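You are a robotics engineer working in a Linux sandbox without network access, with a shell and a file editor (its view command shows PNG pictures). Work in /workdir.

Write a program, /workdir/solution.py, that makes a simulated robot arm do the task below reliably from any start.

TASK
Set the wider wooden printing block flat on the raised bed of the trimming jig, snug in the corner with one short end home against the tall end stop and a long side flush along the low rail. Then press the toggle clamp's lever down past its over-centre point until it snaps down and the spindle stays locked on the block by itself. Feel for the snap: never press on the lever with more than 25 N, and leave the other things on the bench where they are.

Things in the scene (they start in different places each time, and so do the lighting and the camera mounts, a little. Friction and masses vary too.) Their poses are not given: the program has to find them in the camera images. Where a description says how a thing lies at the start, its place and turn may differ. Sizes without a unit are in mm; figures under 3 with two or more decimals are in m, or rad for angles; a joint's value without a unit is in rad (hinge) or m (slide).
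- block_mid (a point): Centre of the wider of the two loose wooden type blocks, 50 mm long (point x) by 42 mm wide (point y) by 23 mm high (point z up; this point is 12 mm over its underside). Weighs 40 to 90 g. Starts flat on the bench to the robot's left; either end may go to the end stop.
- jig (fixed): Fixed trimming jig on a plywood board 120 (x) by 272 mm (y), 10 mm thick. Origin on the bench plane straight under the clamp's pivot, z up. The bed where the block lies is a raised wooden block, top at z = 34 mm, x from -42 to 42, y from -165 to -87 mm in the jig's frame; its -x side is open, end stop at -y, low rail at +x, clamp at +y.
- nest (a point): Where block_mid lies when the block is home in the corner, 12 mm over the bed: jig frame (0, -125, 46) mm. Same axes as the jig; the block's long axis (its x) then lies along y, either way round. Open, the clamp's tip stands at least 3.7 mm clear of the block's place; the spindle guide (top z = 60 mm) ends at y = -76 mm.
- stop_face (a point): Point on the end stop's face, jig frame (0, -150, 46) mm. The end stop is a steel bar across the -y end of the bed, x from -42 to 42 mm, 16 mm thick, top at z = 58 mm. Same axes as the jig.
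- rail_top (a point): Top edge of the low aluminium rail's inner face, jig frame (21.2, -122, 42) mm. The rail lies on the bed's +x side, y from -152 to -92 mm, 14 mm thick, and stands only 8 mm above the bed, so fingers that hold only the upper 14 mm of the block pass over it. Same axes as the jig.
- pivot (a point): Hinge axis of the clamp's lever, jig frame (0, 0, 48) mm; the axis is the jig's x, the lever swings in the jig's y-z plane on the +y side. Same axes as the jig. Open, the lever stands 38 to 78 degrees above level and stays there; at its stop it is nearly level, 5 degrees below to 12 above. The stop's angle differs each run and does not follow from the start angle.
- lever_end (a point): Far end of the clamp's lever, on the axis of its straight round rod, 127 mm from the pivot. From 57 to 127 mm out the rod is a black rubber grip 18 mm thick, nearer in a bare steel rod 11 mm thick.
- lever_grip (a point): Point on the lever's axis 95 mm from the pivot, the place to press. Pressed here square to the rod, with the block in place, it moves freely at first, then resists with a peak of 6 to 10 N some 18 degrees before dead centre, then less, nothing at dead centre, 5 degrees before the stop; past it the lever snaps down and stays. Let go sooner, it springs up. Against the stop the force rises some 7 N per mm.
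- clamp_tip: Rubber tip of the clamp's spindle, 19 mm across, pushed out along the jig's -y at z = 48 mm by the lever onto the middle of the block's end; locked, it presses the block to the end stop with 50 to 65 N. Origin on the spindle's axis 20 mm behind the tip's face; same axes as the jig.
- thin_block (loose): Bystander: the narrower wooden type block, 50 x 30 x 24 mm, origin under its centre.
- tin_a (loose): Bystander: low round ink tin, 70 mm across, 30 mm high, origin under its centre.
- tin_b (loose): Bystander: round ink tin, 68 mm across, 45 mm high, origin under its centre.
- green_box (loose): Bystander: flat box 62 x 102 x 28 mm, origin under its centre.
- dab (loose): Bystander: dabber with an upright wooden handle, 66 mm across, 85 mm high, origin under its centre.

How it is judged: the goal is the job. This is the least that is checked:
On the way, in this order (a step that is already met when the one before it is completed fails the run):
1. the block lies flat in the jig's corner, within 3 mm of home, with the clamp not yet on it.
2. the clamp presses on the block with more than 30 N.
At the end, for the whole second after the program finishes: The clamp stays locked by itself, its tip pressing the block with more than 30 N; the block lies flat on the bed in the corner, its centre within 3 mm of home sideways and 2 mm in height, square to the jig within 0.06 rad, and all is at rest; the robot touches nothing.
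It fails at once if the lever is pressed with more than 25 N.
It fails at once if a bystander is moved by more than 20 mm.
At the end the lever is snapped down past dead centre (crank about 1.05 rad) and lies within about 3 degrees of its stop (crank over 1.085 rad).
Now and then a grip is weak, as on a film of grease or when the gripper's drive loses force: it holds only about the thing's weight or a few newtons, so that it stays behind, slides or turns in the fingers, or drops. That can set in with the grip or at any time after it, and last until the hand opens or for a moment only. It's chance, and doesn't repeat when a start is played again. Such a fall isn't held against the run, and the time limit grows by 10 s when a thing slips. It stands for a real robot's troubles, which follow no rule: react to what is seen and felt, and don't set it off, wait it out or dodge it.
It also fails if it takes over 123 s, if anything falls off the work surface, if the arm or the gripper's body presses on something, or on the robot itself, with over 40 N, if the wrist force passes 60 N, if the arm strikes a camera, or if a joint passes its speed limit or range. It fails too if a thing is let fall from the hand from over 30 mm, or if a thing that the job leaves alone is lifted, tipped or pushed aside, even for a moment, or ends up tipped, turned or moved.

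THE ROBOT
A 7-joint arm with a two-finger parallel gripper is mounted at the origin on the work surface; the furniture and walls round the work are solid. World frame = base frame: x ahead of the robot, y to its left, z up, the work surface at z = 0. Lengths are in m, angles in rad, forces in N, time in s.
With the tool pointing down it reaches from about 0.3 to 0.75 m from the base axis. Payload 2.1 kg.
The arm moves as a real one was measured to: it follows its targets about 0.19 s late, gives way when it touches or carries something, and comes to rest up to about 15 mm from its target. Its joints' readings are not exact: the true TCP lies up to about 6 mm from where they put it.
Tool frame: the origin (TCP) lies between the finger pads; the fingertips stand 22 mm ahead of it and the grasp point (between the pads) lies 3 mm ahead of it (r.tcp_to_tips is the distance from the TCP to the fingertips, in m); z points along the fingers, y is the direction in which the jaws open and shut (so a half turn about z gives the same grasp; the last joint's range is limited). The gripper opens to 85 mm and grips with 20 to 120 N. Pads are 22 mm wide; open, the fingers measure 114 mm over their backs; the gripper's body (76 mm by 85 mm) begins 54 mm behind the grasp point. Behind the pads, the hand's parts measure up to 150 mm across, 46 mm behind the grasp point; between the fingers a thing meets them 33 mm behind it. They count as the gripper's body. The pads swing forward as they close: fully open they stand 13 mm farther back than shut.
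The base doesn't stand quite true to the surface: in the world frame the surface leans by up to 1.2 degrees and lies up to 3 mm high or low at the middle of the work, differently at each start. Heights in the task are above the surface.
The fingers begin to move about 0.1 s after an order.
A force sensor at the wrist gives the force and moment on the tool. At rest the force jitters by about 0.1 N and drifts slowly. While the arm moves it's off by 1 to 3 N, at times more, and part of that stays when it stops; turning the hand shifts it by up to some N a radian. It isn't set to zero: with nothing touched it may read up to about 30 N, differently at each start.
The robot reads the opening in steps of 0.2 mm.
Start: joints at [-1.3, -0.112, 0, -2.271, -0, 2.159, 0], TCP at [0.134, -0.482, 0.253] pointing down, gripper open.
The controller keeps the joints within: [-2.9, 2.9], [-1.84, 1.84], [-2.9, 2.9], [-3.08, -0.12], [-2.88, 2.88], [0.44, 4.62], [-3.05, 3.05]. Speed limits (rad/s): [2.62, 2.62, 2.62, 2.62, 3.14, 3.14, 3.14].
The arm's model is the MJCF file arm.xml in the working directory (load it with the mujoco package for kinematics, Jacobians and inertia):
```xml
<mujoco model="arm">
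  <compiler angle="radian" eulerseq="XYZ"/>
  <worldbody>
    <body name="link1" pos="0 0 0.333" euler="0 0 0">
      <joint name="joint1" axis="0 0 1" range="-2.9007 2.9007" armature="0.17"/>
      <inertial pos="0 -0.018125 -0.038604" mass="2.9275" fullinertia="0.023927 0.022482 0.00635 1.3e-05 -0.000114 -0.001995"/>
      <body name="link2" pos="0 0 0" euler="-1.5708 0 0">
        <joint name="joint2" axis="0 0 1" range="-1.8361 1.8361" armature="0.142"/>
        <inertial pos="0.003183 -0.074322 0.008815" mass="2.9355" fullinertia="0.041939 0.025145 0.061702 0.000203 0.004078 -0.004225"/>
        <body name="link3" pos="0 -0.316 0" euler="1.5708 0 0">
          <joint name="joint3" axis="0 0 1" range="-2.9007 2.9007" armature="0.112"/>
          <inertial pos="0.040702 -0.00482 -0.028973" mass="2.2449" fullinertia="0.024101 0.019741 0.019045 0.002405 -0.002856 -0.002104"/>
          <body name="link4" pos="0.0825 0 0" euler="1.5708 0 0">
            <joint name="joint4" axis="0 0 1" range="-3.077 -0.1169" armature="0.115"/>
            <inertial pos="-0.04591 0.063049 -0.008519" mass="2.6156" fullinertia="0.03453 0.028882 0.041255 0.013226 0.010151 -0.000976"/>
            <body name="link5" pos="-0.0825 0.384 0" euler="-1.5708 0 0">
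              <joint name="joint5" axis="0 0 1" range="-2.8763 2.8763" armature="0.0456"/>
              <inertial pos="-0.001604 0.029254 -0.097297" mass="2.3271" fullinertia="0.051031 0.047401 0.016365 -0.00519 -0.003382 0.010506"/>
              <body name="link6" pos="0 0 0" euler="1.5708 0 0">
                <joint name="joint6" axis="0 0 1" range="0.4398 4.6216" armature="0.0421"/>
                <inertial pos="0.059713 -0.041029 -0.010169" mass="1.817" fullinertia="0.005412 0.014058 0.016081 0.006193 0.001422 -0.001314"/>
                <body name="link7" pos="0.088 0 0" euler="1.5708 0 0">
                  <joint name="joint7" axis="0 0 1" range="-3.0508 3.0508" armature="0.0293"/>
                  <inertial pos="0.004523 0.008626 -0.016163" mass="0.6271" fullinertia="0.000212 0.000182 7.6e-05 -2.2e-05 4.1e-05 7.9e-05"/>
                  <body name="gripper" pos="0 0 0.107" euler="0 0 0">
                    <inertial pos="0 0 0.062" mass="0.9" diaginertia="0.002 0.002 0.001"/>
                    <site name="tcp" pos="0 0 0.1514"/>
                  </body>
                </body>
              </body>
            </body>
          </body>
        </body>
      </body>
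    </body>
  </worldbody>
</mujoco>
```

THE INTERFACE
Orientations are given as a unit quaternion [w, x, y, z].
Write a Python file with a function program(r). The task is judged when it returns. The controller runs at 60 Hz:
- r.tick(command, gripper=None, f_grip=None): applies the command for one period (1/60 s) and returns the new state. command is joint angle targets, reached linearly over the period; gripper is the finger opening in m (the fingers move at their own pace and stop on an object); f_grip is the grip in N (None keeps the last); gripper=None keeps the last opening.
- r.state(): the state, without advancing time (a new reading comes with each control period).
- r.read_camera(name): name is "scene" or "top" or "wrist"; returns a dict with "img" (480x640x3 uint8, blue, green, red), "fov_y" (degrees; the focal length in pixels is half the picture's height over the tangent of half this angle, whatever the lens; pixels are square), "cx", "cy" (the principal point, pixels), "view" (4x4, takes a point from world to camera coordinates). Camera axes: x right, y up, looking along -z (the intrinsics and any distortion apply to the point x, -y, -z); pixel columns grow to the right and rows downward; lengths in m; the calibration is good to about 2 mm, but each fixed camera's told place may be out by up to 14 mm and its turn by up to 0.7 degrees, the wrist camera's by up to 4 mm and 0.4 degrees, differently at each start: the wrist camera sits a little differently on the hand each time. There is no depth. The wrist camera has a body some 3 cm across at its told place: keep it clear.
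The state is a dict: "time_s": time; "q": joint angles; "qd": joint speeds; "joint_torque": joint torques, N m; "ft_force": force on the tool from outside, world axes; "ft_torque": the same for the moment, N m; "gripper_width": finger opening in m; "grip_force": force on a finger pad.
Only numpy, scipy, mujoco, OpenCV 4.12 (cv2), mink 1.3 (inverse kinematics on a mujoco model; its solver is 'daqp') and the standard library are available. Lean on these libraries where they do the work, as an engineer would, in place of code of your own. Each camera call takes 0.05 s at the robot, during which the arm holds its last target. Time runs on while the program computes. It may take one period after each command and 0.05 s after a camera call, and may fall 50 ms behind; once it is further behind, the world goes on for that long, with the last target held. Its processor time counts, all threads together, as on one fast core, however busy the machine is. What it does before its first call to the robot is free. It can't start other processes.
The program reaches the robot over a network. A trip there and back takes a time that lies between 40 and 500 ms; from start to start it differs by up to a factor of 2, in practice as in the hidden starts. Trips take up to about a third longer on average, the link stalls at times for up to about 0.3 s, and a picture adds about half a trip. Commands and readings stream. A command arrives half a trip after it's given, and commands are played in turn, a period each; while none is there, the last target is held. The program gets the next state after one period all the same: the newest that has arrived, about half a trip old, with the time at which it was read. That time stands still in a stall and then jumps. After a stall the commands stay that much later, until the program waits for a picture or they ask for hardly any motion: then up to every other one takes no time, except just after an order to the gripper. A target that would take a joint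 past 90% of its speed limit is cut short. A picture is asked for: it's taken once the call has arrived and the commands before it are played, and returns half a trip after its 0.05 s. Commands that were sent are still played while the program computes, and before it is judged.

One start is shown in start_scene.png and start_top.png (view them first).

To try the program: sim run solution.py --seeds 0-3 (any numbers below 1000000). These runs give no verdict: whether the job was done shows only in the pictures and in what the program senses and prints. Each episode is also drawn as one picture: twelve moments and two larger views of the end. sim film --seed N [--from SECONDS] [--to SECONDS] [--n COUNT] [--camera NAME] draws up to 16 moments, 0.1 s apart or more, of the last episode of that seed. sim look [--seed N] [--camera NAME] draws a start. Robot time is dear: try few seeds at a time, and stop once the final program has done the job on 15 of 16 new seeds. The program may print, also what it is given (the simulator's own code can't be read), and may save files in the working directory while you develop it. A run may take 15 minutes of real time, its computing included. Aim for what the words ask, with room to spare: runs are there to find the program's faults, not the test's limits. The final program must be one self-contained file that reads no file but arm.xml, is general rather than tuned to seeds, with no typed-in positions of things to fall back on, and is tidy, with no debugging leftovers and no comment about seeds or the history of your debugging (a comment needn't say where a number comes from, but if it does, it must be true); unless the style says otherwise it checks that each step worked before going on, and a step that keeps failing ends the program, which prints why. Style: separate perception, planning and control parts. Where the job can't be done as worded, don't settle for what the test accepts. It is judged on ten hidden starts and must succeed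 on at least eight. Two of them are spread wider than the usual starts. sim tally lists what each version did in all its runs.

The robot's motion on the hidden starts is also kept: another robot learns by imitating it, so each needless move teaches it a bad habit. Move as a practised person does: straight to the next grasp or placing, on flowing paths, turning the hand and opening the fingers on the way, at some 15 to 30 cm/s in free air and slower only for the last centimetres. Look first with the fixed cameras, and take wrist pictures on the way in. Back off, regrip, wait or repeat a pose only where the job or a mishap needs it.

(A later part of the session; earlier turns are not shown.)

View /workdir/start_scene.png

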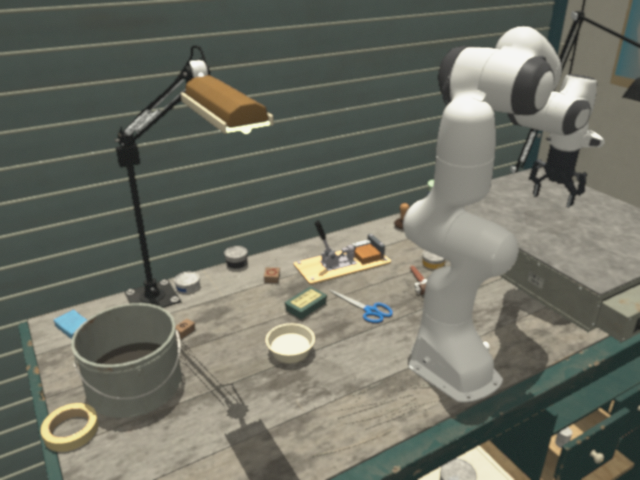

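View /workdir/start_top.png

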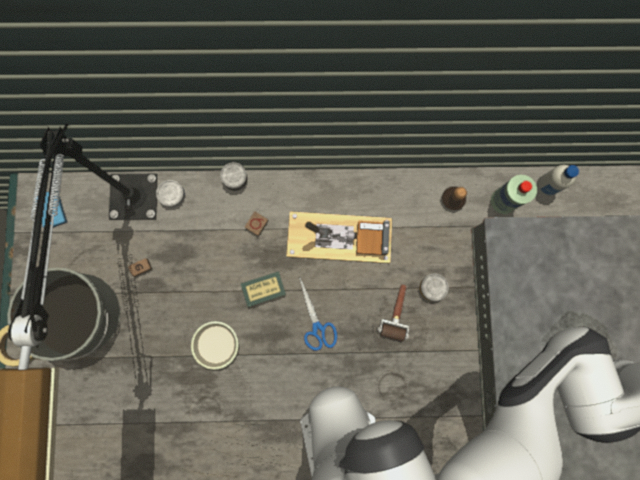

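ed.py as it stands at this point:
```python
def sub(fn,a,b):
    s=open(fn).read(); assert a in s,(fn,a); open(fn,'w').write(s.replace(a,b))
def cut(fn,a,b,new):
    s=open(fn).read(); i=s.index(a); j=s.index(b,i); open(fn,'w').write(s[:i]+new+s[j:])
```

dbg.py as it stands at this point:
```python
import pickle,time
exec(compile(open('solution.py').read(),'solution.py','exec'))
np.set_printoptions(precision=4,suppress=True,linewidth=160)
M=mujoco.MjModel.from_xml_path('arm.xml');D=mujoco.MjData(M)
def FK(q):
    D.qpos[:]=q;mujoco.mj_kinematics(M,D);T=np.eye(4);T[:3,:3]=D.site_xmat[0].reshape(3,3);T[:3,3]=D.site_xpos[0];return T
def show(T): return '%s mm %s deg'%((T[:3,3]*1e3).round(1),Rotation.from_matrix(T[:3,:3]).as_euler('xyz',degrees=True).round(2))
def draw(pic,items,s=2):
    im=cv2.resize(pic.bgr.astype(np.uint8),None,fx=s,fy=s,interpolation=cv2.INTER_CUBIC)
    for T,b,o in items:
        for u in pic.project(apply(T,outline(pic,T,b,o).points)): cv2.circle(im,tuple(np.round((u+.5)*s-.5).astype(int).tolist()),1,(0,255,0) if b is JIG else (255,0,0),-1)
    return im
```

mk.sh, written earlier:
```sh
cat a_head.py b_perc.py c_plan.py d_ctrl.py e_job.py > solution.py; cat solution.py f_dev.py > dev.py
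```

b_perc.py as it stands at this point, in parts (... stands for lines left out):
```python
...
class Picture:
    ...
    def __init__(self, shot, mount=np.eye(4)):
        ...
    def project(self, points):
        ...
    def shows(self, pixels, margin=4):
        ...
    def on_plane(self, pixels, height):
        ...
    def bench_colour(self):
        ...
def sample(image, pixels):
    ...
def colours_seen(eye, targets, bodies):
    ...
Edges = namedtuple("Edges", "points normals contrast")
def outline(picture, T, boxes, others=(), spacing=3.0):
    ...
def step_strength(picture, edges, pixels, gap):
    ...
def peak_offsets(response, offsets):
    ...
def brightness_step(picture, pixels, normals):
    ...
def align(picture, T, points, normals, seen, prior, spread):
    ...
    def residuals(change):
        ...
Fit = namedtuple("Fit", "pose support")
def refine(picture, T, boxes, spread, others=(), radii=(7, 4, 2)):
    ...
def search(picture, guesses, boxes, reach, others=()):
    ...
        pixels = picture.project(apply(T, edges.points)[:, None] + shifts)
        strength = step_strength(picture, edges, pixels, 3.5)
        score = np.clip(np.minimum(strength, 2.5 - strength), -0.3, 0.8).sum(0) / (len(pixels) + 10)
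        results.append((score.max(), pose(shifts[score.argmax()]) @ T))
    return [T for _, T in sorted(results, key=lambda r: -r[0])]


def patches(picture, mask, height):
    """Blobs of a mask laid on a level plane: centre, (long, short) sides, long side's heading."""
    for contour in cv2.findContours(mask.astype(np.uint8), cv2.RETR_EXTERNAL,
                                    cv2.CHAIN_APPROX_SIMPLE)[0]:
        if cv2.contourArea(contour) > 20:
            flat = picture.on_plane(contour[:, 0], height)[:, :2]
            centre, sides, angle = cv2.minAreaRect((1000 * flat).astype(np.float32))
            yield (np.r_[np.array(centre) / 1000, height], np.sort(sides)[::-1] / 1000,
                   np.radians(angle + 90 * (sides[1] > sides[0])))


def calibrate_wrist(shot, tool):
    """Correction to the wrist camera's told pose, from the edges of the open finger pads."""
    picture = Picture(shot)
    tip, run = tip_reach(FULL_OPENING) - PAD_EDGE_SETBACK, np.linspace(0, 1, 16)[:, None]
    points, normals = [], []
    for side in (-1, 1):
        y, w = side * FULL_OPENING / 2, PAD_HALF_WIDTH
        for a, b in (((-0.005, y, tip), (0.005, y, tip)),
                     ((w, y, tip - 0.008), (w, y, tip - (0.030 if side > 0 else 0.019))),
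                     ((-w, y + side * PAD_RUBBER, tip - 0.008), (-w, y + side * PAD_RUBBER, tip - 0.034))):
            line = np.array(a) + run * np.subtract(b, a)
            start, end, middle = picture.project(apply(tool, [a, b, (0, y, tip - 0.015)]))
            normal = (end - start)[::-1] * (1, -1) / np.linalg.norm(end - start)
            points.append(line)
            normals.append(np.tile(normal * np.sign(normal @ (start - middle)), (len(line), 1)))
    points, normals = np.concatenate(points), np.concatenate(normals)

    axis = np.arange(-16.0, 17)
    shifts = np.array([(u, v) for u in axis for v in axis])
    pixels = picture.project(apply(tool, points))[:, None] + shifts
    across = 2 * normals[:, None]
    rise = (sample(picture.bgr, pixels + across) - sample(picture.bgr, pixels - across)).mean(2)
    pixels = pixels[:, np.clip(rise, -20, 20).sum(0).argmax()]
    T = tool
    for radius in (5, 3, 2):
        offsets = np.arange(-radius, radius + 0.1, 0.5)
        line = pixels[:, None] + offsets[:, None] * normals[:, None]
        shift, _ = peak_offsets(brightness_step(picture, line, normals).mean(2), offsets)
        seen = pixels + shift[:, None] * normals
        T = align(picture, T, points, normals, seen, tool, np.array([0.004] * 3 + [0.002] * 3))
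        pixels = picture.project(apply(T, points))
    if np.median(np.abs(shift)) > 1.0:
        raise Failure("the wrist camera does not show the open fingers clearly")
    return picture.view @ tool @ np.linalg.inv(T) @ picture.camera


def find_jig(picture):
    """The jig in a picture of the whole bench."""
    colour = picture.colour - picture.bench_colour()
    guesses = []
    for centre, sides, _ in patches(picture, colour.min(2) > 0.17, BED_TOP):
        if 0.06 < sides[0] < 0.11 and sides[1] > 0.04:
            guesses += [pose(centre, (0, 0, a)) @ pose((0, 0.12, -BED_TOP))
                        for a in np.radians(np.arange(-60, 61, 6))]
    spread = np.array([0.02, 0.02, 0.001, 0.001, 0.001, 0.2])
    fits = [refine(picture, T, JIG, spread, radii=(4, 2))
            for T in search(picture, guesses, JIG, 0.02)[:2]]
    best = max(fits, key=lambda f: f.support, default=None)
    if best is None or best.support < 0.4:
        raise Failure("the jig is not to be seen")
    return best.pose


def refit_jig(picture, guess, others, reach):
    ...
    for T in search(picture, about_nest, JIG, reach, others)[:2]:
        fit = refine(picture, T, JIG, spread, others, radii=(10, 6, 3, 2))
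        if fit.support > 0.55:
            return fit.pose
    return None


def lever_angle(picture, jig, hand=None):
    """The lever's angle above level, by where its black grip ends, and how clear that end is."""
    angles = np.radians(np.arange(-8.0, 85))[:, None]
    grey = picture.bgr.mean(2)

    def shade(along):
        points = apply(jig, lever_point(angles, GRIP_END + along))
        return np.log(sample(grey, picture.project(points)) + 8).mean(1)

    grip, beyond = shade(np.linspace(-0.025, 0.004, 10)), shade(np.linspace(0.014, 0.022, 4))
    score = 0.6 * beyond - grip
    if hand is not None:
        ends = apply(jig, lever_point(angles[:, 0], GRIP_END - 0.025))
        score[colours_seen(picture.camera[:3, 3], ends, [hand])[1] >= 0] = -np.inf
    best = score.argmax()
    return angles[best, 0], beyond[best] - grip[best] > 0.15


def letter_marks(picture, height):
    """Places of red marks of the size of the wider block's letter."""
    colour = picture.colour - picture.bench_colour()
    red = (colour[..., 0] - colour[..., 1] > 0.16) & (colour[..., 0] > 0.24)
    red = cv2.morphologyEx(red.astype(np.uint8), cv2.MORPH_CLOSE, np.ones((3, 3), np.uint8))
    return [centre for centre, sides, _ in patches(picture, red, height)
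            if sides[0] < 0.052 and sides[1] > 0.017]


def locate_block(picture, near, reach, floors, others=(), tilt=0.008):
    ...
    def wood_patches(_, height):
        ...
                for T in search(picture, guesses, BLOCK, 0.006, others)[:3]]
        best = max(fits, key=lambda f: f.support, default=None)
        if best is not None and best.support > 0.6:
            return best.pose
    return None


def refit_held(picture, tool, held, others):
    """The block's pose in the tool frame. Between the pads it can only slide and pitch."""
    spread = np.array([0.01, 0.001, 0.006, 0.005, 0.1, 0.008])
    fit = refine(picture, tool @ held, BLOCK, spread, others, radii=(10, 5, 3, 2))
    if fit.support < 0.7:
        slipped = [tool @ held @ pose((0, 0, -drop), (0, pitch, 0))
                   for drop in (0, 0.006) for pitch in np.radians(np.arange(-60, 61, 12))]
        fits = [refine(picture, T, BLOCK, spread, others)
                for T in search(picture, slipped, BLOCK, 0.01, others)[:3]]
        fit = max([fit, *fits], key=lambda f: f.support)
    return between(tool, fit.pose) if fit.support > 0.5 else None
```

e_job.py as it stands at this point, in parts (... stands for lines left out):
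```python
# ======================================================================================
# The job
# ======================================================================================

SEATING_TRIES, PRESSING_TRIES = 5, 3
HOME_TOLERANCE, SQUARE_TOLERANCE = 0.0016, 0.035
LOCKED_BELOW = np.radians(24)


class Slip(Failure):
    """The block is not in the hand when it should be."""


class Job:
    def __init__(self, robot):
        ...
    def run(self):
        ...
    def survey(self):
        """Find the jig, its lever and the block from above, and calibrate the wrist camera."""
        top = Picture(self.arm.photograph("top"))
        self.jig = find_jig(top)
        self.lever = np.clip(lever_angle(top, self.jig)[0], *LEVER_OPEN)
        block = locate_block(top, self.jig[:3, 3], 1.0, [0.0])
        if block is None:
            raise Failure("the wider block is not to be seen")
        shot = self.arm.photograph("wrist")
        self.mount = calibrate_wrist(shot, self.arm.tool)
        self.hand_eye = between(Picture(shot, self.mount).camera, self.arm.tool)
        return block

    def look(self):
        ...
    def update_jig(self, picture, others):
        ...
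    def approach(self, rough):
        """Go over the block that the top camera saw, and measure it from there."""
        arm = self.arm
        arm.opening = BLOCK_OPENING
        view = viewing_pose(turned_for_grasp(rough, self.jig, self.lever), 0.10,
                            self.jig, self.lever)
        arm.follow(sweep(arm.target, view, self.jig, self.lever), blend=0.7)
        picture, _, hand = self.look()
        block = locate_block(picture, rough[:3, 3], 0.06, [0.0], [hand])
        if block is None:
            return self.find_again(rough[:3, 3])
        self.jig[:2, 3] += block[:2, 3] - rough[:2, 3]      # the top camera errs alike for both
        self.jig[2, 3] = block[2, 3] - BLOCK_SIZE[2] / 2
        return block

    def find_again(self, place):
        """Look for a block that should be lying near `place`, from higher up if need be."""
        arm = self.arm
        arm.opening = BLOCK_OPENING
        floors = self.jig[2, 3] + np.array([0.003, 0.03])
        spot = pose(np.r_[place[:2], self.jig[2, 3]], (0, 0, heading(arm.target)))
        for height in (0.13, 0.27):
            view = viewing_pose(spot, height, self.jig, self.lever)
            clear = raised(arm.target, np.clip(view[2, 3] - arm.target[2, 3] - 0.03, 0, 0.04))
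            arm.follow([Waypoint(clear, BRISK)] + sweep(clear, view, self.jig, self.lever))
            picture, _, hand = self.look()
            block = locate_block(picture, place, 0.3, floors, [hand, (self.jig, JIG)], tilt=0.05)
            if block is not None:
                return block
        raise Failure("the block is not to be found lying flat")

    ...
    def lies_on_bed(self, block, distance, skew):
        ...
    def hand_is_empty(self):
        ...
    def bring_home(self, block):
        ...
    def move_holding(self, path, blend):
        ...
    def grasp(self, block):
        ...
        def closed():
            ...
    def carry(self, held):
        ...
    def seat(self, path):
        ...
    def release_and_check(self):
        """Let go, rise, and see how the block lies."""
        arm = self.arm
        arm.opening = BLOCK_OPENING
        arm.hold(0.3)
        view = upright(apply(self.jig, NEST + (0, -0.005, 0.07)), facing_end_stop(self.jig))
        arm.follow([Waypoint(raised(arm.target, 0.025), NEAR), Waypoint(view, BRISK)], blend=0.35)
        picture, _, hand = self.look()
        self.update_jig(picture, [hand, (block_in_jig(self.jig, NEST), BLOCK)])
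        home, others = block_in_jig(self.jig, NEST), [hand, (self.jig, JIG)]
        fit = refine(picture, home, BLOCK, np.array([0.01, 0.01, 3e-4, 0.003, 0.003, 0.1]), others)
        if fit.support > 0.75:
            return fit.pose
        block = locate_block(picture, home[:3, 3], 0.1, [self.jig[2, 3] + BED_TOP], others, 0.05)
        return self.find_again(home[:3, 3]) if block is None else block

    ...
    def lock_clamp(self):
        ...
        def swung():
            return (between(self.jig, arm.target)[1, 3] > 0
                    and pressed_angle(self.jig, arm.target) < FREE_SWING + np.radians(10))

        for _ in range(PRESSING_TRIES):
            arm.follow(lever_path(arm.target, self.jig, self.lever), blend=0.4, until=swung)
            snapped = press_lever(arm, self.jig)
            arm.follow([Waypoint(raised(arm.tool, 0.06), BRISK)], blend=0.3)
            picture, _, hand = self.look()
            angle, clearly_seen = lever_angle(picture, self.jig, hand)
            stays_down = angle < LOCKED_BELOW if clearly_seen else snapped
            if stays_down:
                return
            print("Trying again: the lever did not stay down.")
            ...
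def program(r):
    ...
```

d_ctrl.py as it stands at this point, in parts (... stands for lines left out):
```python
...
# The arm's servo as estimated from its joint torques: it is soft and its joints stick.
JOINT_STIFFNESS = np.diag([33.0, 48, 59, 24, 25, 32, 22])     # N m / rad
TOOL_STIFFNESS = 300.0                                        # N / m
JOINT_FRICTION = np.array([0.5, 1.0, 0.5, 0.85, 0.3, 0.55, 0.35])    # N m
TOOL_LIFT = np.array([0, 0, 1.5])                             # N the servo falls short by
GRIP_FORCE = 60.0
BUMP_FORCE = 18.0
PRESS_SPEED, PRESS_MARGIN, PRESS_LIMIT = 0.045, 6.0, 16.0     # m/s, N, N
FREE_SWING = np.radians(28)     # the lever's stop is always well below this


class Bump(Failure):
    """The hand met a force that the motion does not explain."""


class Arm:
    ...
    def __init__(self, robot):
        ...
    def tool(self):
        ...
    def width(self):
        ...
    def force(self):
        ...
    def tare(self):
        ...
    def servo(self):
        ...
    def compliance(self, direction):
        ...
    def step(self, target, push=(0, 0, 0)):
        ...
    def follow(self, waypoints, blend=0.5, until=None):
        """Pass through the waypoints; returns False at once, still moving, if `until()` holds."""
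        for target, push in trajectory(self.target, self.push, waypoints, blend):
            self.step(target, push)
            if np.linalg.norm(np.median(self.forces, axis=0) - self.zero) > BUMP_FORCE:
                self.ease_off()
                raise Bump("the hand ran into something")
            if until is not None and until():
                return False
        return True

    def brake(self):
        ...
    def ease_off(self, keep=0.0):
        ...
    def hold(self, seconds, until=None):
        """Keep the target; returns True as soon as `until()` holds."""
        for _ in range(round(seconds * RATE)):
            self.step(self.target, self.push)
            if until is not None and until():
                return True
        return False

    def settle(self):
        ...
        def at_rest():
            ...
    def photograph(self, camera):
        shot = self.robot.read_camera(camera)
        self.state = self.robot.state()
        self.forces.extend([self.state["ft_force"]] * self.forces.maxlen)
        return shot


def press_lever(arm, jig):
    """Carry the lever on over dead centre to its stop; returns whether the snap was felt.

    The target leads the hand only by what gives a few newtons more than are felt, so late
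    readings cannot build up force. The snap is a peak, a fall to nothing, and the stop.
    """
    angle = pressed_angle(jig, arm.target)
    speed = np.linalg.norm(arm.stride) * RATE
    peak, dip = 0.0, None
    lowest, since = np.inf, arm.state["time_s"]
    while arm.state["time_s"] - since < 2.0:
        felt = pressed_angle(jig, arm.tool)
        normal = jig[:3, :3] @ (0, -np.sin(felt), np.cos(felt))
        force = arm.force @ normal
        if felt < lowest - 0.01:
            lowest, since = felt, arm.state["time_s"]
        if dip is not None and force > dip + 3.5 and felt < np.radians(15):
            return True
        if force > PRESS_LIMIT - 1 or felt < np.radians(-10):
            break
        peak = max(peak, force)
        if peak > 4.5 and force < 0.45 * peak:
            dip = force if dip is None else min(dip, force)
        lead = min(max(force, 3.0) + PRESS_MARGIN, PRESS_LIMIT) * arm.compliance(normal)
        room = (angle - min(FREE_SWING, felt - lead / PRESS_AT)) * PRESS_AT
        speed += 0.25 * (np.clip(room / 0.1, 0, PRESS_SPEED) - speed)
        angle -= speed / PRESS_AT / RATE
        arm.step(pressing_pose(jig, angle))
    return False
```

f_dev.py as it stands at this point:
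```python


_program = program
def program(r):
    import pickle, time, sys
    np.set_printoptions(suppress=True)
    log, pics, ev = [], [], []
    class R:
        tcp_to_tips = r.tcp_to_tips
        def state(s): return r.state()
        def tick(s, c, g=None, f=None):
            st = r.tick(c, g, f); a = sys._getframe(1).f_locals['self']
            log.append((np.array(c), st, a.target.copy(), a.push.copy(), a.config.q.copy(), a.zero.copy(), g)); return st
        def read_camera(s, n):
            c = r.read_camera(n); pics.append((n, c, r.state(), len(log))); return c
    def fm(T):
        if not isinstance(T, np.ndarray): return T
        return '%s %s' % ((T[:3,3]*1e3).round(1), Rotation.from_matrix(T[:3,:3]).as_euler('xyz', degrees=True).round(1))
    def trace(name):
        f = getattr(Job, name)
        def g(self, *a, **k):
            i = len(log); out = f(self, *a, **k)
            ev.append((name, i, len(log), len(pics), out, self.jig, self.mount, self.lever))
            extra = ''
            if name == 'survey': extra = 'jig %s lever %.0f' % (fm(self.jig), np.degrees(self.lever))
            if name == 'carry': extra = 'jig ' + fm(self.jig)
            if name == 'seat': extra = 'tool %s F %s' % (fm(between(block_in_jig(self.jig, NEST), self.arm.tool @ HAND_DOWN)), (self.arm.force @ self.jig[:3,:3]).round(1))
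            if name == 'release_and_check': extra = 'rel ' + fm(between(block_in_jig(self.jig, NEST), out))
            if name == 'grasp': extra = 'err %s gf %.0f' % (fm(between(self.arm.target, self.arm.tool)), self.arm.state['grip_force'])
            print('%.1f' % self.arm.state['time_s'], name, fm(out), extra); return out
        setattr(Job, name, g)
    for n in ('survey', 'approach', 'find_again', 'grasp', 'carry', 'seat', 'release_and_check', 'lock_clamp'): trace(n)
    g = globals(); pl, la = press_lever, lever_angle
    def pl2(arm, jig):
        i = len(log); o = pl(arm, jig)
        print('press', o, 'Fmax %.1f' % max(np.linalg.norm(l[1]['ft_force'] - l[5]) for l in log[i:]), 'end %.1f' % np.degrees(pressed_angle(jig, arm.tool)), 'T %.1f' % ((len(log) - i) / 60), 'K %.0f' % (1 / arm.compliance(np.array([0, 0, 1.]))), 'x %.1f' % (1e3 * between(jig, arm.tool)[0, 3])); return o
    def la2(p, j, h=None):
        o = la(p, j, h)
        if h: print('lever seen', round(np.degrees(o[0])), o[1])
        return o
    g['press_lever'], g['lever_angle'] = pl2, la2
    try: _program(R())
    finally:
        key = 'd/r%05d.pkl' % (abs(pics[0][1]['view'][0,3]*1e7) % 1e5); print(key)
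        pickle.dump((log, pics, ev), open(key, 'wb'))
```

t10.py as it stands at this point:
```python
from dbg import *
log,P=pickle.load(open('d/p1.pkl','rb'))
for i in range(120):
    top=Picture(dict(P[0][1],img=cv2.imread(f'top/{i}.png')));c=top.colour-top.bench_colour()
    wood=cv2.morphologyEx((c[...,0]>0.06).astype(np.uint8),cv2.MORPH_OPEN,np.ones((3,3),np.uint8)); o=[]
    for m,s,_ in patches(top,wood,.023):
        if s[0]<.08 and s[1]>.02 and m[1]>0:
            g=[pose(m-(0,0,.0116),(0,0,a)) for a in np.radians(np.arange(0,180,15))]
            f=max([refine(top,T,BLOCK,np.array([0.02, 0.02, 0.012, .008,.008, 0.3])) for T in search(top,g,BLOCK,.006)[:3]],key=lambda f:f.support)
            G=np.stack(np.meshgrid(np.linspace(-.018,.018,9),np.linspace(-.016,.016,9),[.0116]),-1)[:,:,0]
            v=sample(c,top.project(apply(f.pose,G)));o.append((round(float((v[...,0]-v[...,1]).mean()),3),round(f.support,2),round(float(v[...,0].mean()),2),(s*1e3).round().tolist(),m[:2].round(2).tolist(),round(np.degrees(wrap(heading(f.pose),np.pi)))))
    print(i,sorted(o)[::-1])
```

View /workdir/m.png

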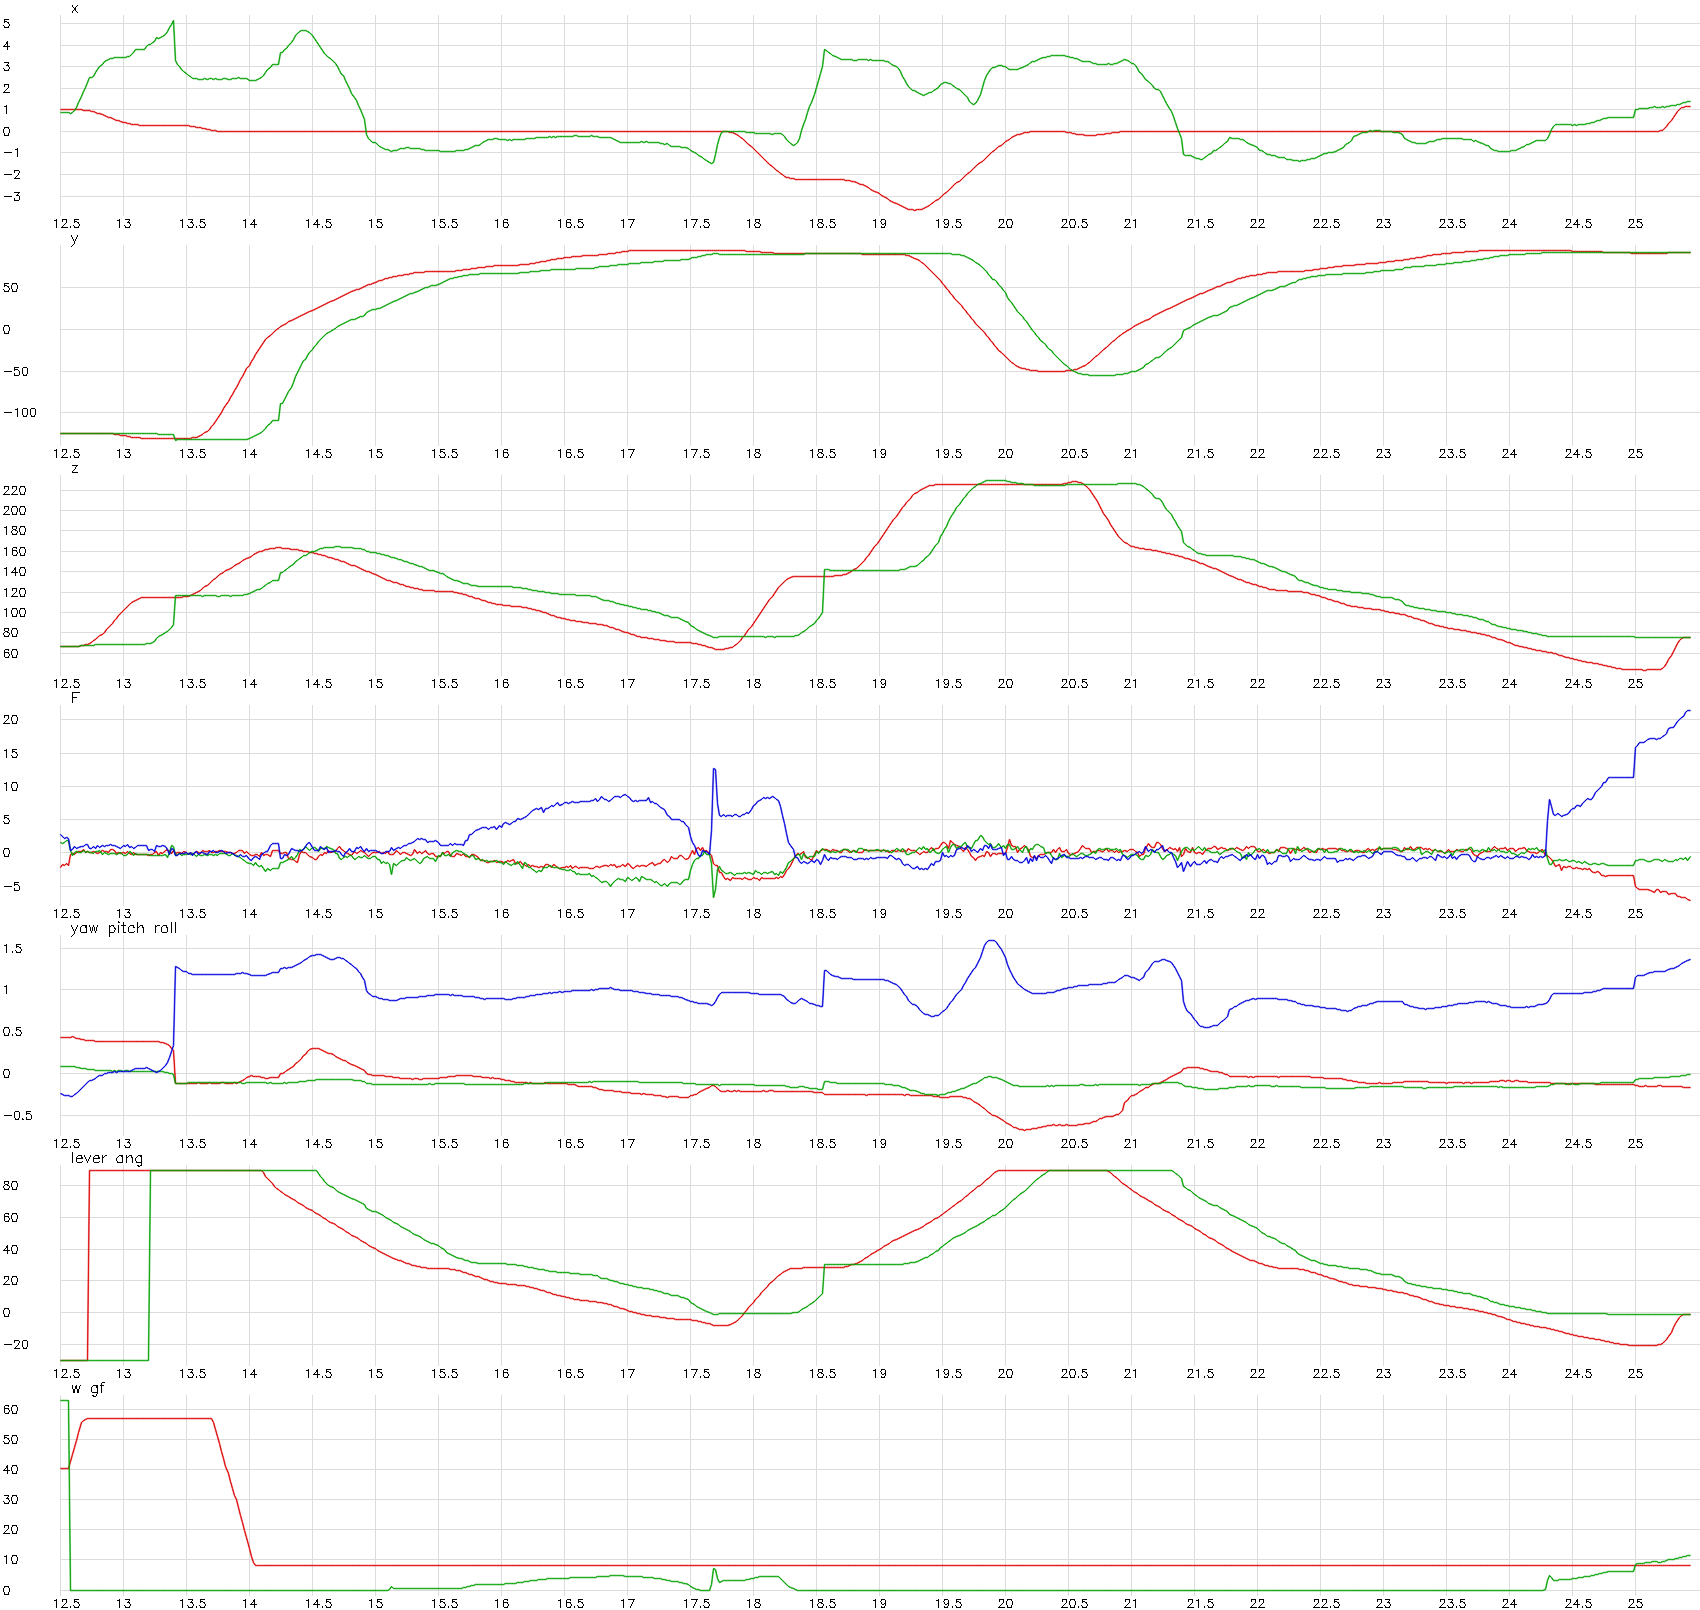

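```bash
cd /workdir; python - <<'E'
from ed import *
cut('b_perc.py','def lever_angle','def refit_held','''def shade(picture, points):
    """Mean log brightness along each row of an (n, m, 3) array of points."""
    return np.log(sample(picture.bgr, picture.project(points)).mean(2) + 8).mean(1)


def open_lever_angle(picture, jig):
    """The open lever's angle above level, by where its black grip ends."""
    angles = np.linspace(*LEVER_OPEN, 41)[:, None]
    grip, beyond = (shade(picture, apply(jig, lever_point(angles, GRIP_END + along)))
                    for along in (np.linspace(-0.025, 0.004, 10), np.linspace(0.014, 0.022, 4)))
    return angles[np.argmax(0.6 * beyond - grip), 0]


def lever_is_down(picture, jig):
    """Whether the grip's end shows, darker than both its flanks, where a locked lever has it."""
    end = lever_point(np.radians(5), GRIP_END + np.linspace(-0.008, 0.0, 6))
    across = np.arange(-0.004, 0.0041, 0.001)[:, None, None] * (1, 0, 0)
    left, middle, right = (shade(picture, apply(jig, end + across + (x, 0, 0)))
                           for x in (-0.015, 0, 0.015))
    return np.max(np.minimum(left, right) - middle) > 0.25


def block_clues(picture, height):
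    """Places of red marks of the size of the block's letter, and of block-sized wood."""
    colour = picture.colour - picture.bench_colour()
    square = np.ones((3, 3), np.uint8)
    red = (colour[..., 0] - colour[..., 1] > 0.16) & (colour[..., 0] > 0.24)
    red = cv2.morphologyEx(red.astype(np.uint8), cv2.MORPH_CLOSE, square)
    wood = cv2.morphologyEx((colour[..., 0] > 0.07).astype(np.uint8), cv2.MORPH_OPEN, square)
    marks = [centre for centre, sides in patches(picture, red, height)
             if sides[0] < 0.052 and sides[1] > 0.02]
    return marks + [centre for centre, sides in patches(picture, wood, height)
                    if sides[0] < 0.08 and sides[1] > 0.036
                    and all(np.linalg.norm(centre - mark) > 0.02 for mark in marks)]


def shows_letter(picture, block):
    """Whether the top face is as red as the wider block's letter makes it."""
    span = np.linspace(-0.017, 0.017, 12)
    face = np.dstack(np.broadcast_arrays(span, span[:, None], BLOCK_SIZE[2] / 2))
    colour = sample(picture.colour, picture.project(apply(block, face))) - picture.bench_colour()
    return np.mean(colour[..., 0] - colour[..., 1]) > 0.058


def locate_block(picture, near, reach, floors, others=(), dropped=False):
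    """The wider block, within `reach` of a place and resting at about one of the `floors`.

    A dropped block may lie aslant, or with its letter down.
    """
    tilt = 0.06 if dropped else 0.008
    spread = np.array([0.02, 0.02, 0.012, tilt, tilt, 0.3])
    fits = []
    for floor in floors:
        for place in block_clues(picture, floor + BLOCK_SIZE[2]):
            if np.linalg.norm(place[:2] - near[:2]) < reach:
                guesses = [pose(place - (0, 0, BLOCK_SIZE[2] / 2), (0, 0, turn))
                           for turn in np.radians(np.arange(0, 180, 15))]
                fits += [refine(picture, T, BLOCK, spread, others)
                         for T in search(picture, guesses, BLOCK, 0.006, others)[:3]]
    good = ([fit for fit in fits if fit.support > 0.6 and shows_letter(picture, fit.pose)]
            or [fit for fit in fits if dropped and fit.support > 0.9])
    return max(good, key=lambda fit: fit.support).pose if good else None


''')
cut('b_perc.py','def patches','def calibrate_wrist','''def patches(picture, mask, height):
    """Blobs of a mask laid on a level plane: their centres and (long, short) sides."""
    for contour in cv2.findContours(mask.astype(np.uint8), cv2.RETR_EXTERNAL,
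                                    cv2.CHAIN_APPROX_SIMPLE)[0]:
        if cv2.contourArea(contour) > 20:
            flat = picture.on_plane(contour[:, 0], height)[:, :2]
            centre, sides, _ = cv2.minAreaRect((1000 * flat).astype(np.float32))
            yield np.r_[np.array(centre) / 1000, height], np.sort(sides)[::-1] / 1000


''')
sub('b_perc.py','for centre, sides, _ in patches','for centre, sides in patches')
sub('e_job.py','np.clip(lever_angle(top, self.jig)[0], *LEVER_OPEN)','open_lever_angle(top, self.jig)')
sub('e_job.py','locate_block(top, self.jig[:3, 3], 1.0, [0.0])','locate_block(top, *ROBOTS_LEFT, [0.0])')
sub('e_job.py','LOCKED_BELOW = np.radians(24)','ROBOTS_LEFT = np.array([0, 0.75]), 0.95')
sub('e_job.py',', tilt=0.05)',',\n                                 dropped=True)')
sub('e_job.py','''[self.jig[2, 3] + BED_TOP], others, 0.05)''','''[self.jig[2, 3] + BED_TOP], others,
                             dropped=True)''')
cut('e_job.py','            snapped = press_lever','            print("Trying again: the lever','''            press_lever(arm, self.jig)
            arm.follow([Waypoint(raised(arm.tool, 0.06), BRISK)], blend=0.3)
            if lever_is_down(self.look()[0], self.jig):
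                return
''')
sub('d_ctrl.py','0.045, 6.0, 16.0','0.038, 6.0, 14.0')
sub('d_ctrl.py','''            if np.linalg.norm(np.median(self.forces, axis=0) - self.zero) > BUMP_FORCE:''','''            force = np.median(self.forces, axis=0) - self.zero
            if np.linalg.norm(force) > BUMP_FORCE and force @ self.stride < 0:''')
cut('d_ctrl.py','def press_lever','        peak = max','''def press_lever(arm, jig):
    """Carry the lever on over dead centre until its stop is felt, or it will go no further.

    The target leads the hand only by what gives a few newtons more than are felt, so late
    readings cannot build up force. The snap is a peak, a fall to nothing, and the stop.
    """
    angle = pressed_angle(jig, arm.target)
    speed = np.linalg.norm(arm.stride) * RATE
    peak, dip = 0.0, np.inf
    lowest, since = np.inf, arm.state["time_s"]
    while arm.state["time_s"] - since < 2.0:
        felt = pressed_angle(jig, arm.tool)
        normal = jig[:3, :3] @ (0, -np.sin(felt), np.cos(felt))
        force = arm.force @ normal
        if felt < lowest - 0.01:
            lowest, since = felt, arm.state["time_s"]
        at_stop = felt < STOP_RANGE[1] and force > min(dip + 3.5, PRESS_LIMIT - 2)
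        if at_stop or force > PRESS_LIMIT + 1 or felt < STOP_RANGE[0]:
            return
''')
sub('d_ctrl.py','dip = force if dip is None else min(dip, force)','dip = min(dip, force)')
sub('d_ctrl.py','''angle))
    return False
''','''angle))
''')
sub('d_ctrl.py','FREE_SWING =',"STOP_RANGE = np.radians([-10, 15])      # where the stop can be felt, with some slack\nFREE_SWING =")
sub('f_dev.py','press_lever, lever_angle','press_lever, lever_is_down')
cut('f_dev.py','    def la2','    try: _program','''    def la2(p, j):
        o = la(p, j); print('lever down', o); return o
    g['press_lever'], g['lever_is_down'] = pl2, la2
''')
# robot's left as a side test
sub('e_job.py','ROBOTS_LEFT = np.array([0, 0.75]), 0.95\n','')
sub('e_job.py','locate_block(top, *ROBOTS_LEFT, [0.0])','locate_block(top, lambda place: place[1] > 0, [0.0])')
sub('e_job.py','locate_block(picture, rough[:3, 3], 0.06,','locate_block(picture, within(0.06, rough[:3, 3]),')
sub('e_job.py','locate_block(picture, place, 0.3,','locate_block(picture, within(0.3, place),')
sub('e_job.py','''locate_block(picture, home[:3, 3], 0.1, [self.jig[2, 3] + BED_TOP], others,
                             dropped''','''locate_block(picture, within(0.1, home[:3, 3]), [self.jig[2, 3] + BED_TOP],
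                             others, dropped''')
sub('b_perc.py','''def locate_block(picture, near, reach, floors, others=(), dropped=False):
    """The wider block, within `reach` of a place and resting''','''def within(reach, centre):
    return lambda place: np.linalg.norm(place[:2] - centre[:2]) < reach


def locate_block(picture, plausible, floors, others=(), dropped=False):
    """The wider block, at a `plausible` place and resting''')
sub('b_perc.py','if np.linalg.norm(place[:2] - near[:2]) < reach:','if plausible(place):')
E
sh mk.sh; cat > t11.py <<'E'
from dbg import *
import glob
log,P=pickle.load(open('d/p1.pkl','rb')); out=[]
for i in range(120):
    top=Picture(dict(P[0][1],img=cv2.imread(f'top/{i}.png')));J=find_jig(top);lv=open_lever_angle(top,J);B=locate_block(top,lambda p:p[1]>0,[0.])
    out.append([*J[:2,3],np.degrees(heading(J)),np.degrees(lv),*B[:2,3],lever_distance(J,lv,B[:3,3]),refine(top,J,JIG,np.ones(6)*1e-4,radii=(2,)).support])
    u=top.project(apply(J,lever_point(lv,GRIP_END))); im=cv2.resize(cv2.getRectSubPix(top.bgr,(50,34),tuple(u)),None,fx=3,fy=3).astype(np.uint8); cv2.circle(im,(75,51),2,(0,0,255),-1); out[-1]=(out[-1],im)
A=np.array([o[0] for o in out]);print(A.min(0),A.max(0),A.argmin(0),A.argmax(0),sep='\n')
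cv2.imwrite('m.png',np.vstack([np.hstack([o[1] for o in out[i:i+12]]) for i in range(0,120,12)]))
src=open('b_perc.py').read(); exec(src[src.index('def lever_is_down'):src.index('def block_clues')].replace(' > 0.25',''))
for fn in glob.glob('d/r*.pkl'):
    log,P,ev=pickle.load(open(fn,'rb'))
    if len(P)>5: print(fn,lever_is_down(Picture(P[5][1],ev[-1][6]),ev[-1][5]))
E
python t11.py
```

View /workdir/m.png

```text
[  0.393   -0.1447 -15.9025  54.       0.2936   0.1617   0.1127   0.7949]
[ 0.55    0.136  13.1888 78.      0.5625  0.4579  0.499   0.9497]
[57 60  9 15 98 83 15 22]
[ 6 73 74 73 32  6 39 61]
d/r83688.pkl 1.1499395
d/r15851.pkl 0.80143833
d/r48093.pkl 0.7098913
d/r93441.pkl 0.57648754
d/r09807.pkl 0.7685394
d/r63320.pkl 0.5767505
d/r66222.pkl 1.141005
d/r19968.pkl 0.8437934
d/r31641.pkl 1.5533171
d/r92175.pkl 0.6808264
d/r81464.pkl 0.218369
d/r34869.pkl 1.6212614
```

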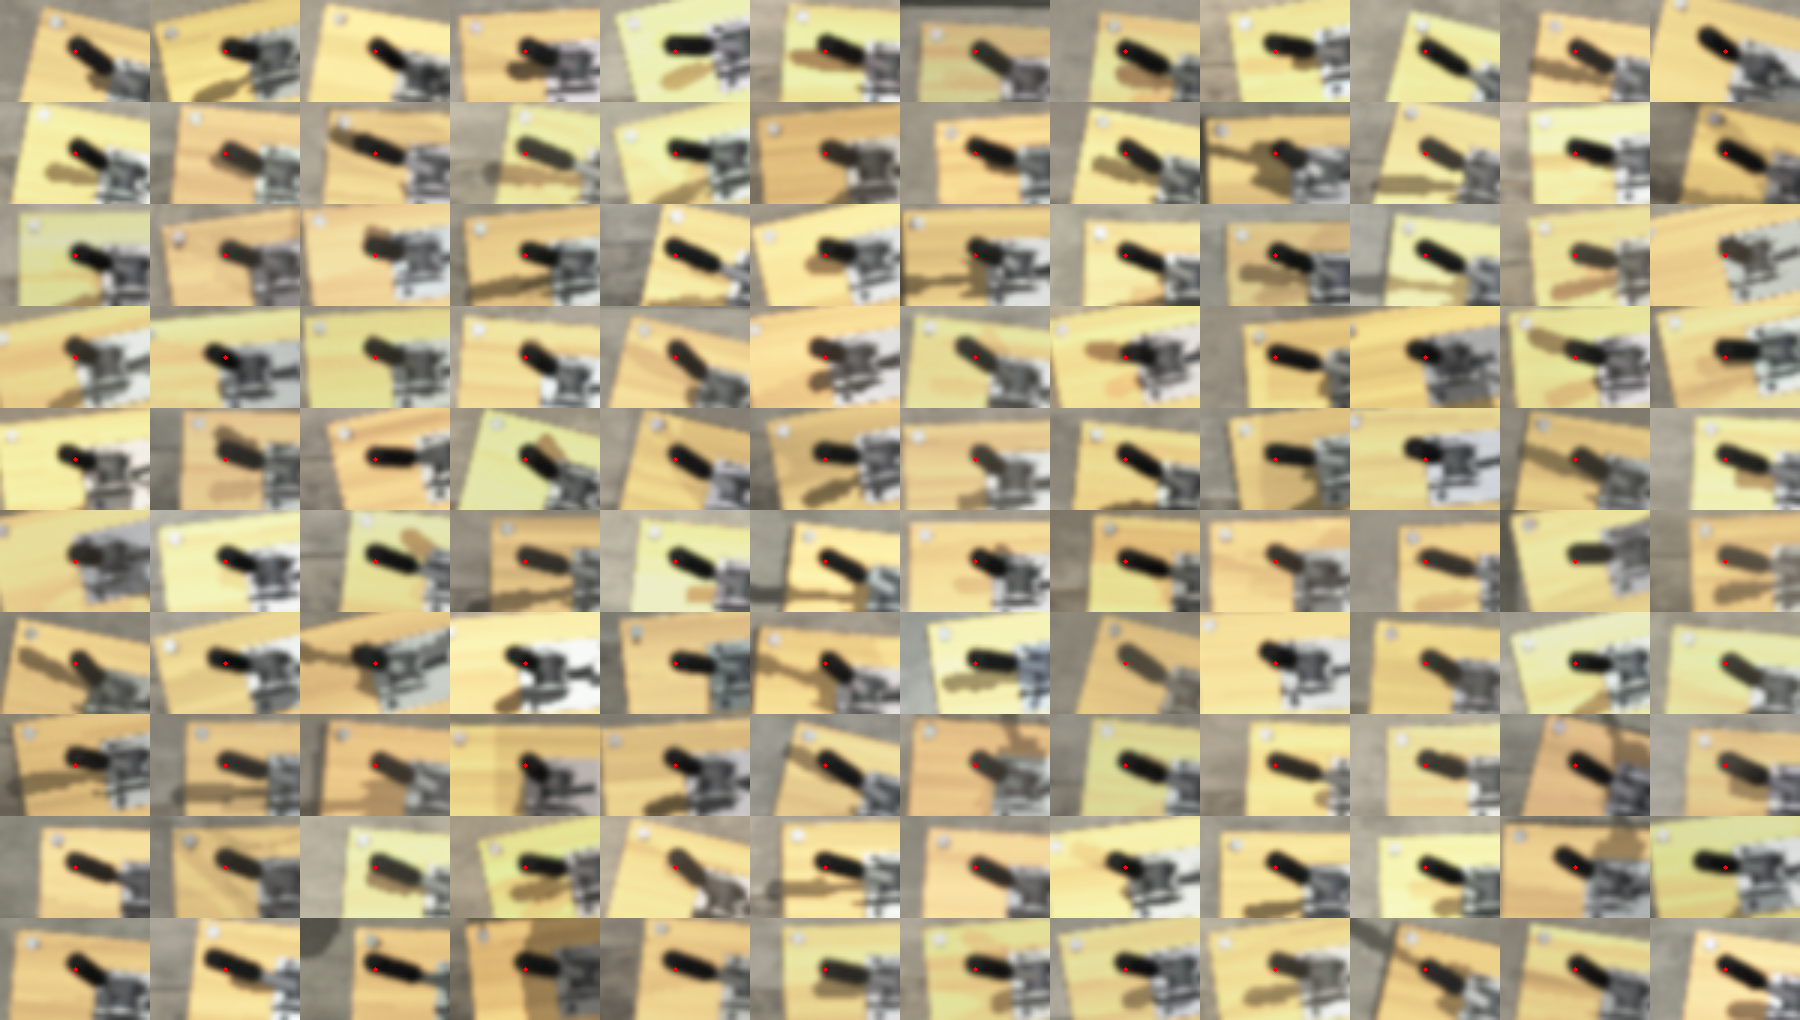

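```bash
cd /workdir; python - <<'E'
from ed import *
sub('b_perc.py','np.linspace(-0.008, 0.0, 6)','np.linspace(-0.014, -0.004, 6)')
sub('b_perc.py','middle) > 0.25','middle) > 0.2')
sub('t11.py',"' > 0.25'","' > 0.2'")
sub('f_dev.py',"            st = r.tick(c, g, f);","""            if g == 0.0: s.n += 1
            if DROP and 0 <= s.n - 60 * DROP[int(abs(pics[0][1]['view'][0,3]*1e7)) % len(DROP)] < 6 and g == 0.0: g = 0.046
            st = r.tick(c, g, f);""")
sub('f_dev.py',"        tcp_to_tips =","        n = 0\n        tcp_to_tips =")
sub('f_dev.py',"_program = program","DROP = []\n_program = program")
E
sh mk.sh; python t11.py | tail -12 | tr '\n' ' '; sed 's/^DROP = \[\]/DROP = [2.3]/' dev.py > dropA.py;  sed 's/^DROP = \[\]/DROP = [3.3]/' dev.py > dropB.py; sed 's/^DROP = \[\]/DROP = [0.9]/' dev.py > dropC.py;sed 's/^DROP = \[\]/DROP = [3.9]/' dev.py > dropD.py; sim run dropA.py --seeds 35;  sim run dropB.py --seeds 34; sim run dropC.py --seeds 83; sim run dropD.py --seeds 57
```

```text
d/r83688.pkl 1.114852 d/r15851.pkl 1.2888048 d/r48093.pkl 1.0488265 d/r93441.pkl 0.95792913 d/r09807.pkl 0.94655275 d/r63320.pkl 0.64289117 d/r66222.pkl 1.2663825 d/r19968.pkl 1.268739 d/r31641.pkl 1.4212868 d/r92175.pkl 0.6561291 d/r81464.pkl 0.39991236 d/r34869.pkl 1.366595 seed 35: ran (32.88 s, 1.03 s of it while the program computed)
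  peaks (forces smoothed over 0.04 s; joint_speed as a share of its limit): {'wrist_N': 11.27, 'joint_speed': 0.31}
  printed:
    0.9 survey [333.3 303.   16.4] [-0.  0. 53.] jig [ 483.7 -123.5   -0.3] [ 0.  -0.  12.8] lever 71
    5.7 approach [338.6 302.6  17.2] [ 0.1  0.  50.4] 
    7.6 grasp [-2.5  0.  21.3] [180.   -0.1   0. ] err [ 2.5  3.6 -1.3] [-0.1  0.1  0.3] gf 63
    Trying again: the block slipped from the fingers.
    11.6 find_again [379.9  17.   11.4] [  0.2  -3.2 158. ] 
    13.8 grasp [-3.1  0.  20.8] [180.   -0.2   0. ] err [ 3.  -1.3 -0.7] [-0.4  0.2 -0.3] gf 62
    16.6 carry [-1.7  0.3 17.7] [-179.9    2.4    0.6] jig [ 485.2 -125.8    0.5] [ 0.1  0.5 12.5]
    19.5 seat None tool [ 2.5 -4.9 18.7] [-1.3  2.6  0.8] F [-8.3  3.5  3.9]
    21.0 release_and_check [ 505.6 -249.1   45.5] [ -1.   -0.9 102.3] rel [ 0.1 -7.  -0.5] [ -1.5  -0.7 179.8]
    22.9 grasp [-1.6  0.  19.4] [180.   -0.6   0. ] err [1.4 1.7 0.6] [-0.5  0.6 -0.2] gf 63
    24.5 seat None tool [ 2.   1.3 18.7] [-0.1  0.1  0.1] F [-5.   3.2  0.3]
    26.0 release_and_check [ 512.4 -247.3   46.3] [ -0.6   0.2 -77.9] rel [-0.3 -0.   0.3] [-0.   0.  -0.3]
    press None Fmax 9.8 end 10.8 T 2.2 K 587 x 1.7
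    lever down True
    31.4 lock_clamp None 
    The block is seated and the clamp is locked.
    d/r50063.pkl
seed 35 drawn, picture: /workdir/pics/film_17_35.png
1 run
seed 34: ran (30.36 s, 0.78 s of it while the program computed)
  peaks (forces smoothed over 0.04 s; joint_speed as a share of its limit): {'wrist_N': 9.7, 'joint_speed': 0.3}
  printed:
    1.0 survey [378.4 313.8  11. ] [-0.  -0.  48.8] jig [473.4 103.8  -0.8] [-0.  -0.   4.3] lever 69
    6.2 approach [385.8 329.7  12.6] [ 0.2 -0.1 48.8] 
    8.2 grasp [-2.7  0.  21.4] [180.   -0.2   0. ] err [ 2.7  2.1 -1.3] [-0.2  0.2 -0.3] gf 63
    Trying again: the block slipped from the fingers.
    13.0 find_again [465.6 -11.4  46. ] [ 0.9  0.6 94.9] 
    15.0 grasp [ 1.6  0.  17.3] [180.    0.5   0. ] err [-1.4  2.5  2.7] [-0.2 -0.5 -0.1] gf 22
    15.2 seat None tool [  3.1 -26.5  17.7] [-0.9 -0.1  0.7] F [-0.   0.  -0.4]
    17.1 release_and_check [462.3 -12.2  43.9] [-0.5 -0.7 94.7] rel [  0.  -27.8  -0.9] [  -0.8   -0.5 -179.3]
    19.1 grasp [-2.3  0.  19.6] [180.   -0.6   0. ] err [2.1 0.8 0.5] [-0.2  0.6 -0.1] gf 62
    21.2 seat None tool [ 4.2  0.8 19.7] [-0.6 -0.  -0.4] F [-5.6  1.9  2.6]
    23.0 release_and_check [489.8  -9.7  45.2] [ -0.1   0.1 -86.2] rel [-0.3 -0.1  0.1] [ 0.2  0.  -0.2]
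    press None Fmax 10.1 end 11.2 T 2.5 K 536 x -1.3
    lever down True
    28.8 lock_clamp None 
    The block is seated and the clamp is locked.
    d/r93441.pkl
seed 34 drawn, picture: /workdir/pics/film_18_34.png
1 run
seed 83: ran (27.16 s, 0.57 s of it while the program computed)
  peaks (forces smoothed over 0.04 s; joint_speed as a share of its limit): {'wrist_N': 9.76, 'joint_speed': 0.24}
  printed:
    0.8 survey [553.9 185.   14.8] [  0.  -0. 139.] jig [555.9 -48.2  -0.5] [ 0.   0.  -5.9] lever 68
    5.5 approach [536.9 171.4  18.9] [ -0.5  -0.  137.8] 
    7.4 grasp [-3.1  0.  21.2] [180.   -0.2   0. ] err [ 3.  -0.7 -1.2] [-0.1  0.2 -0.1] gf 63
    Trying again: the block slipped from the fingers.
    9.9 find_again [538.  174.4  22.5] [ -0.3   2.3 139.9] 
    12.1 grasp [-0.6  0.  21.1] [180.    0.3   0. ] err [ 0.7 -1.6 -1. ] [ 0.1 -0.3  0.7] gf 63
    15.1 carry [ 1.6  0.4 24.2] [-179.8   -2.8    0.4] jig [535.7 -63.    2.9] [ 0.5 -0.5 -5.9]
    18.0 seat None tool [-2.1  0.4 25. ] [-0.8 -2.4 -0.2] F [-5.6  5.1  3.3]
    19.7 release_and_check [ 521.8 -187.1   47.6] [  0.8   0.7 -96.1] rel [-0.3 -0.2  0.3] [ 0.2 -0.  -0.1]
    press None Fmax 10.0 end 8.2 T 2.9 K 513 x -0.1
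    lever down True
    25.7 lock_clamp None 
    The block is seated and the clamp is locked.
    d/r92718.pkl
seed 83 drawn, picture: /workdir/pics/film_19_83.png
1 run
seed 57: ran (33.2 s, 0.98 s of it while the program computed)
  peaks (forces smoothed over 0.04 s; joint_speed as a share of its limit): {'wrist_N': 11.6, 'joint_speed': 0.37}
  printed:
    0.8 survey [425.7 350.3   9.6] [ 0.   0.  31.3] jig [449.5 -90.1  -0.8] [ 0.  -0.   4.1] lever 68
    5.8 approach [420.9 354.7  15.3] [-0.  -0.  26.3] 
    7.6 grasp [-2.6  0.  21.6] [180.   -0.1   0. ] err [ 2.5 -0.4 -1.6] [ 0.1  0.1 -0.5] gf 63
    11.3 carry [-0.5  0.4 20.3] [-180.     0.8    0.2] jig [446.9 -93.    0.2] [ 0.  -0.2  4.1]
    Trying again: the block slipped from the fingers.
    13.5 find_again [ 375.2 -203.5   14.7] [-8.4 -1.5 92.7] 
    15.6 grasp [-0.2  0.  21.4] [180.   -0.1   0. ] err [ 0.2 -0.7 -1.4] [-0.2  0.1 -0.5] gf 60
    17.3 carry [-0.5  0.2 17.3] [-180.     1.     0.1] jig [446.9 -93.    0.2] [ 0.  -0.1  4.1]
    20.0 seat None tool [ 5.4 -5.2 17.1] [-1.1  1.   0.3] F [-8.5  1.8  3.4]
    21.5 release_and_check [ 448.1 -217.8   45.2] [-0.4 -0.4 94. ] rel [ 0.2 -7.2 -0.9] [  -0.3   -0.3 -179.9]
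    23.3 grasp [ 2.   0.  19.2] [180.   -0.1   0. ] err [-2.   0.2  0.9] [-0.1  0.1 -0.5] gf 63
    24.7 seat None tool [ 0.4  1.2 18.8] [-0.3  0.4  0.2] F [-5.9  2.1  1.2]
    26.3 release_and_check [ 455.3 -216.8   46.4] [  0.2  -0.  -86.2] rel [-0.3  0.   0.3] [ 0.2  0.  -0. ]
    press None Fmax 10.1 end 9.5 T 2.3 K 628 x 1.2
    lever down True
    31.8 lock_clamp None 
    The block is seated and the clamp is locked.
    d/r17178.pkl
seed 57 drawn, picture: /workdir/pics/film_20_57.png
1 run
```

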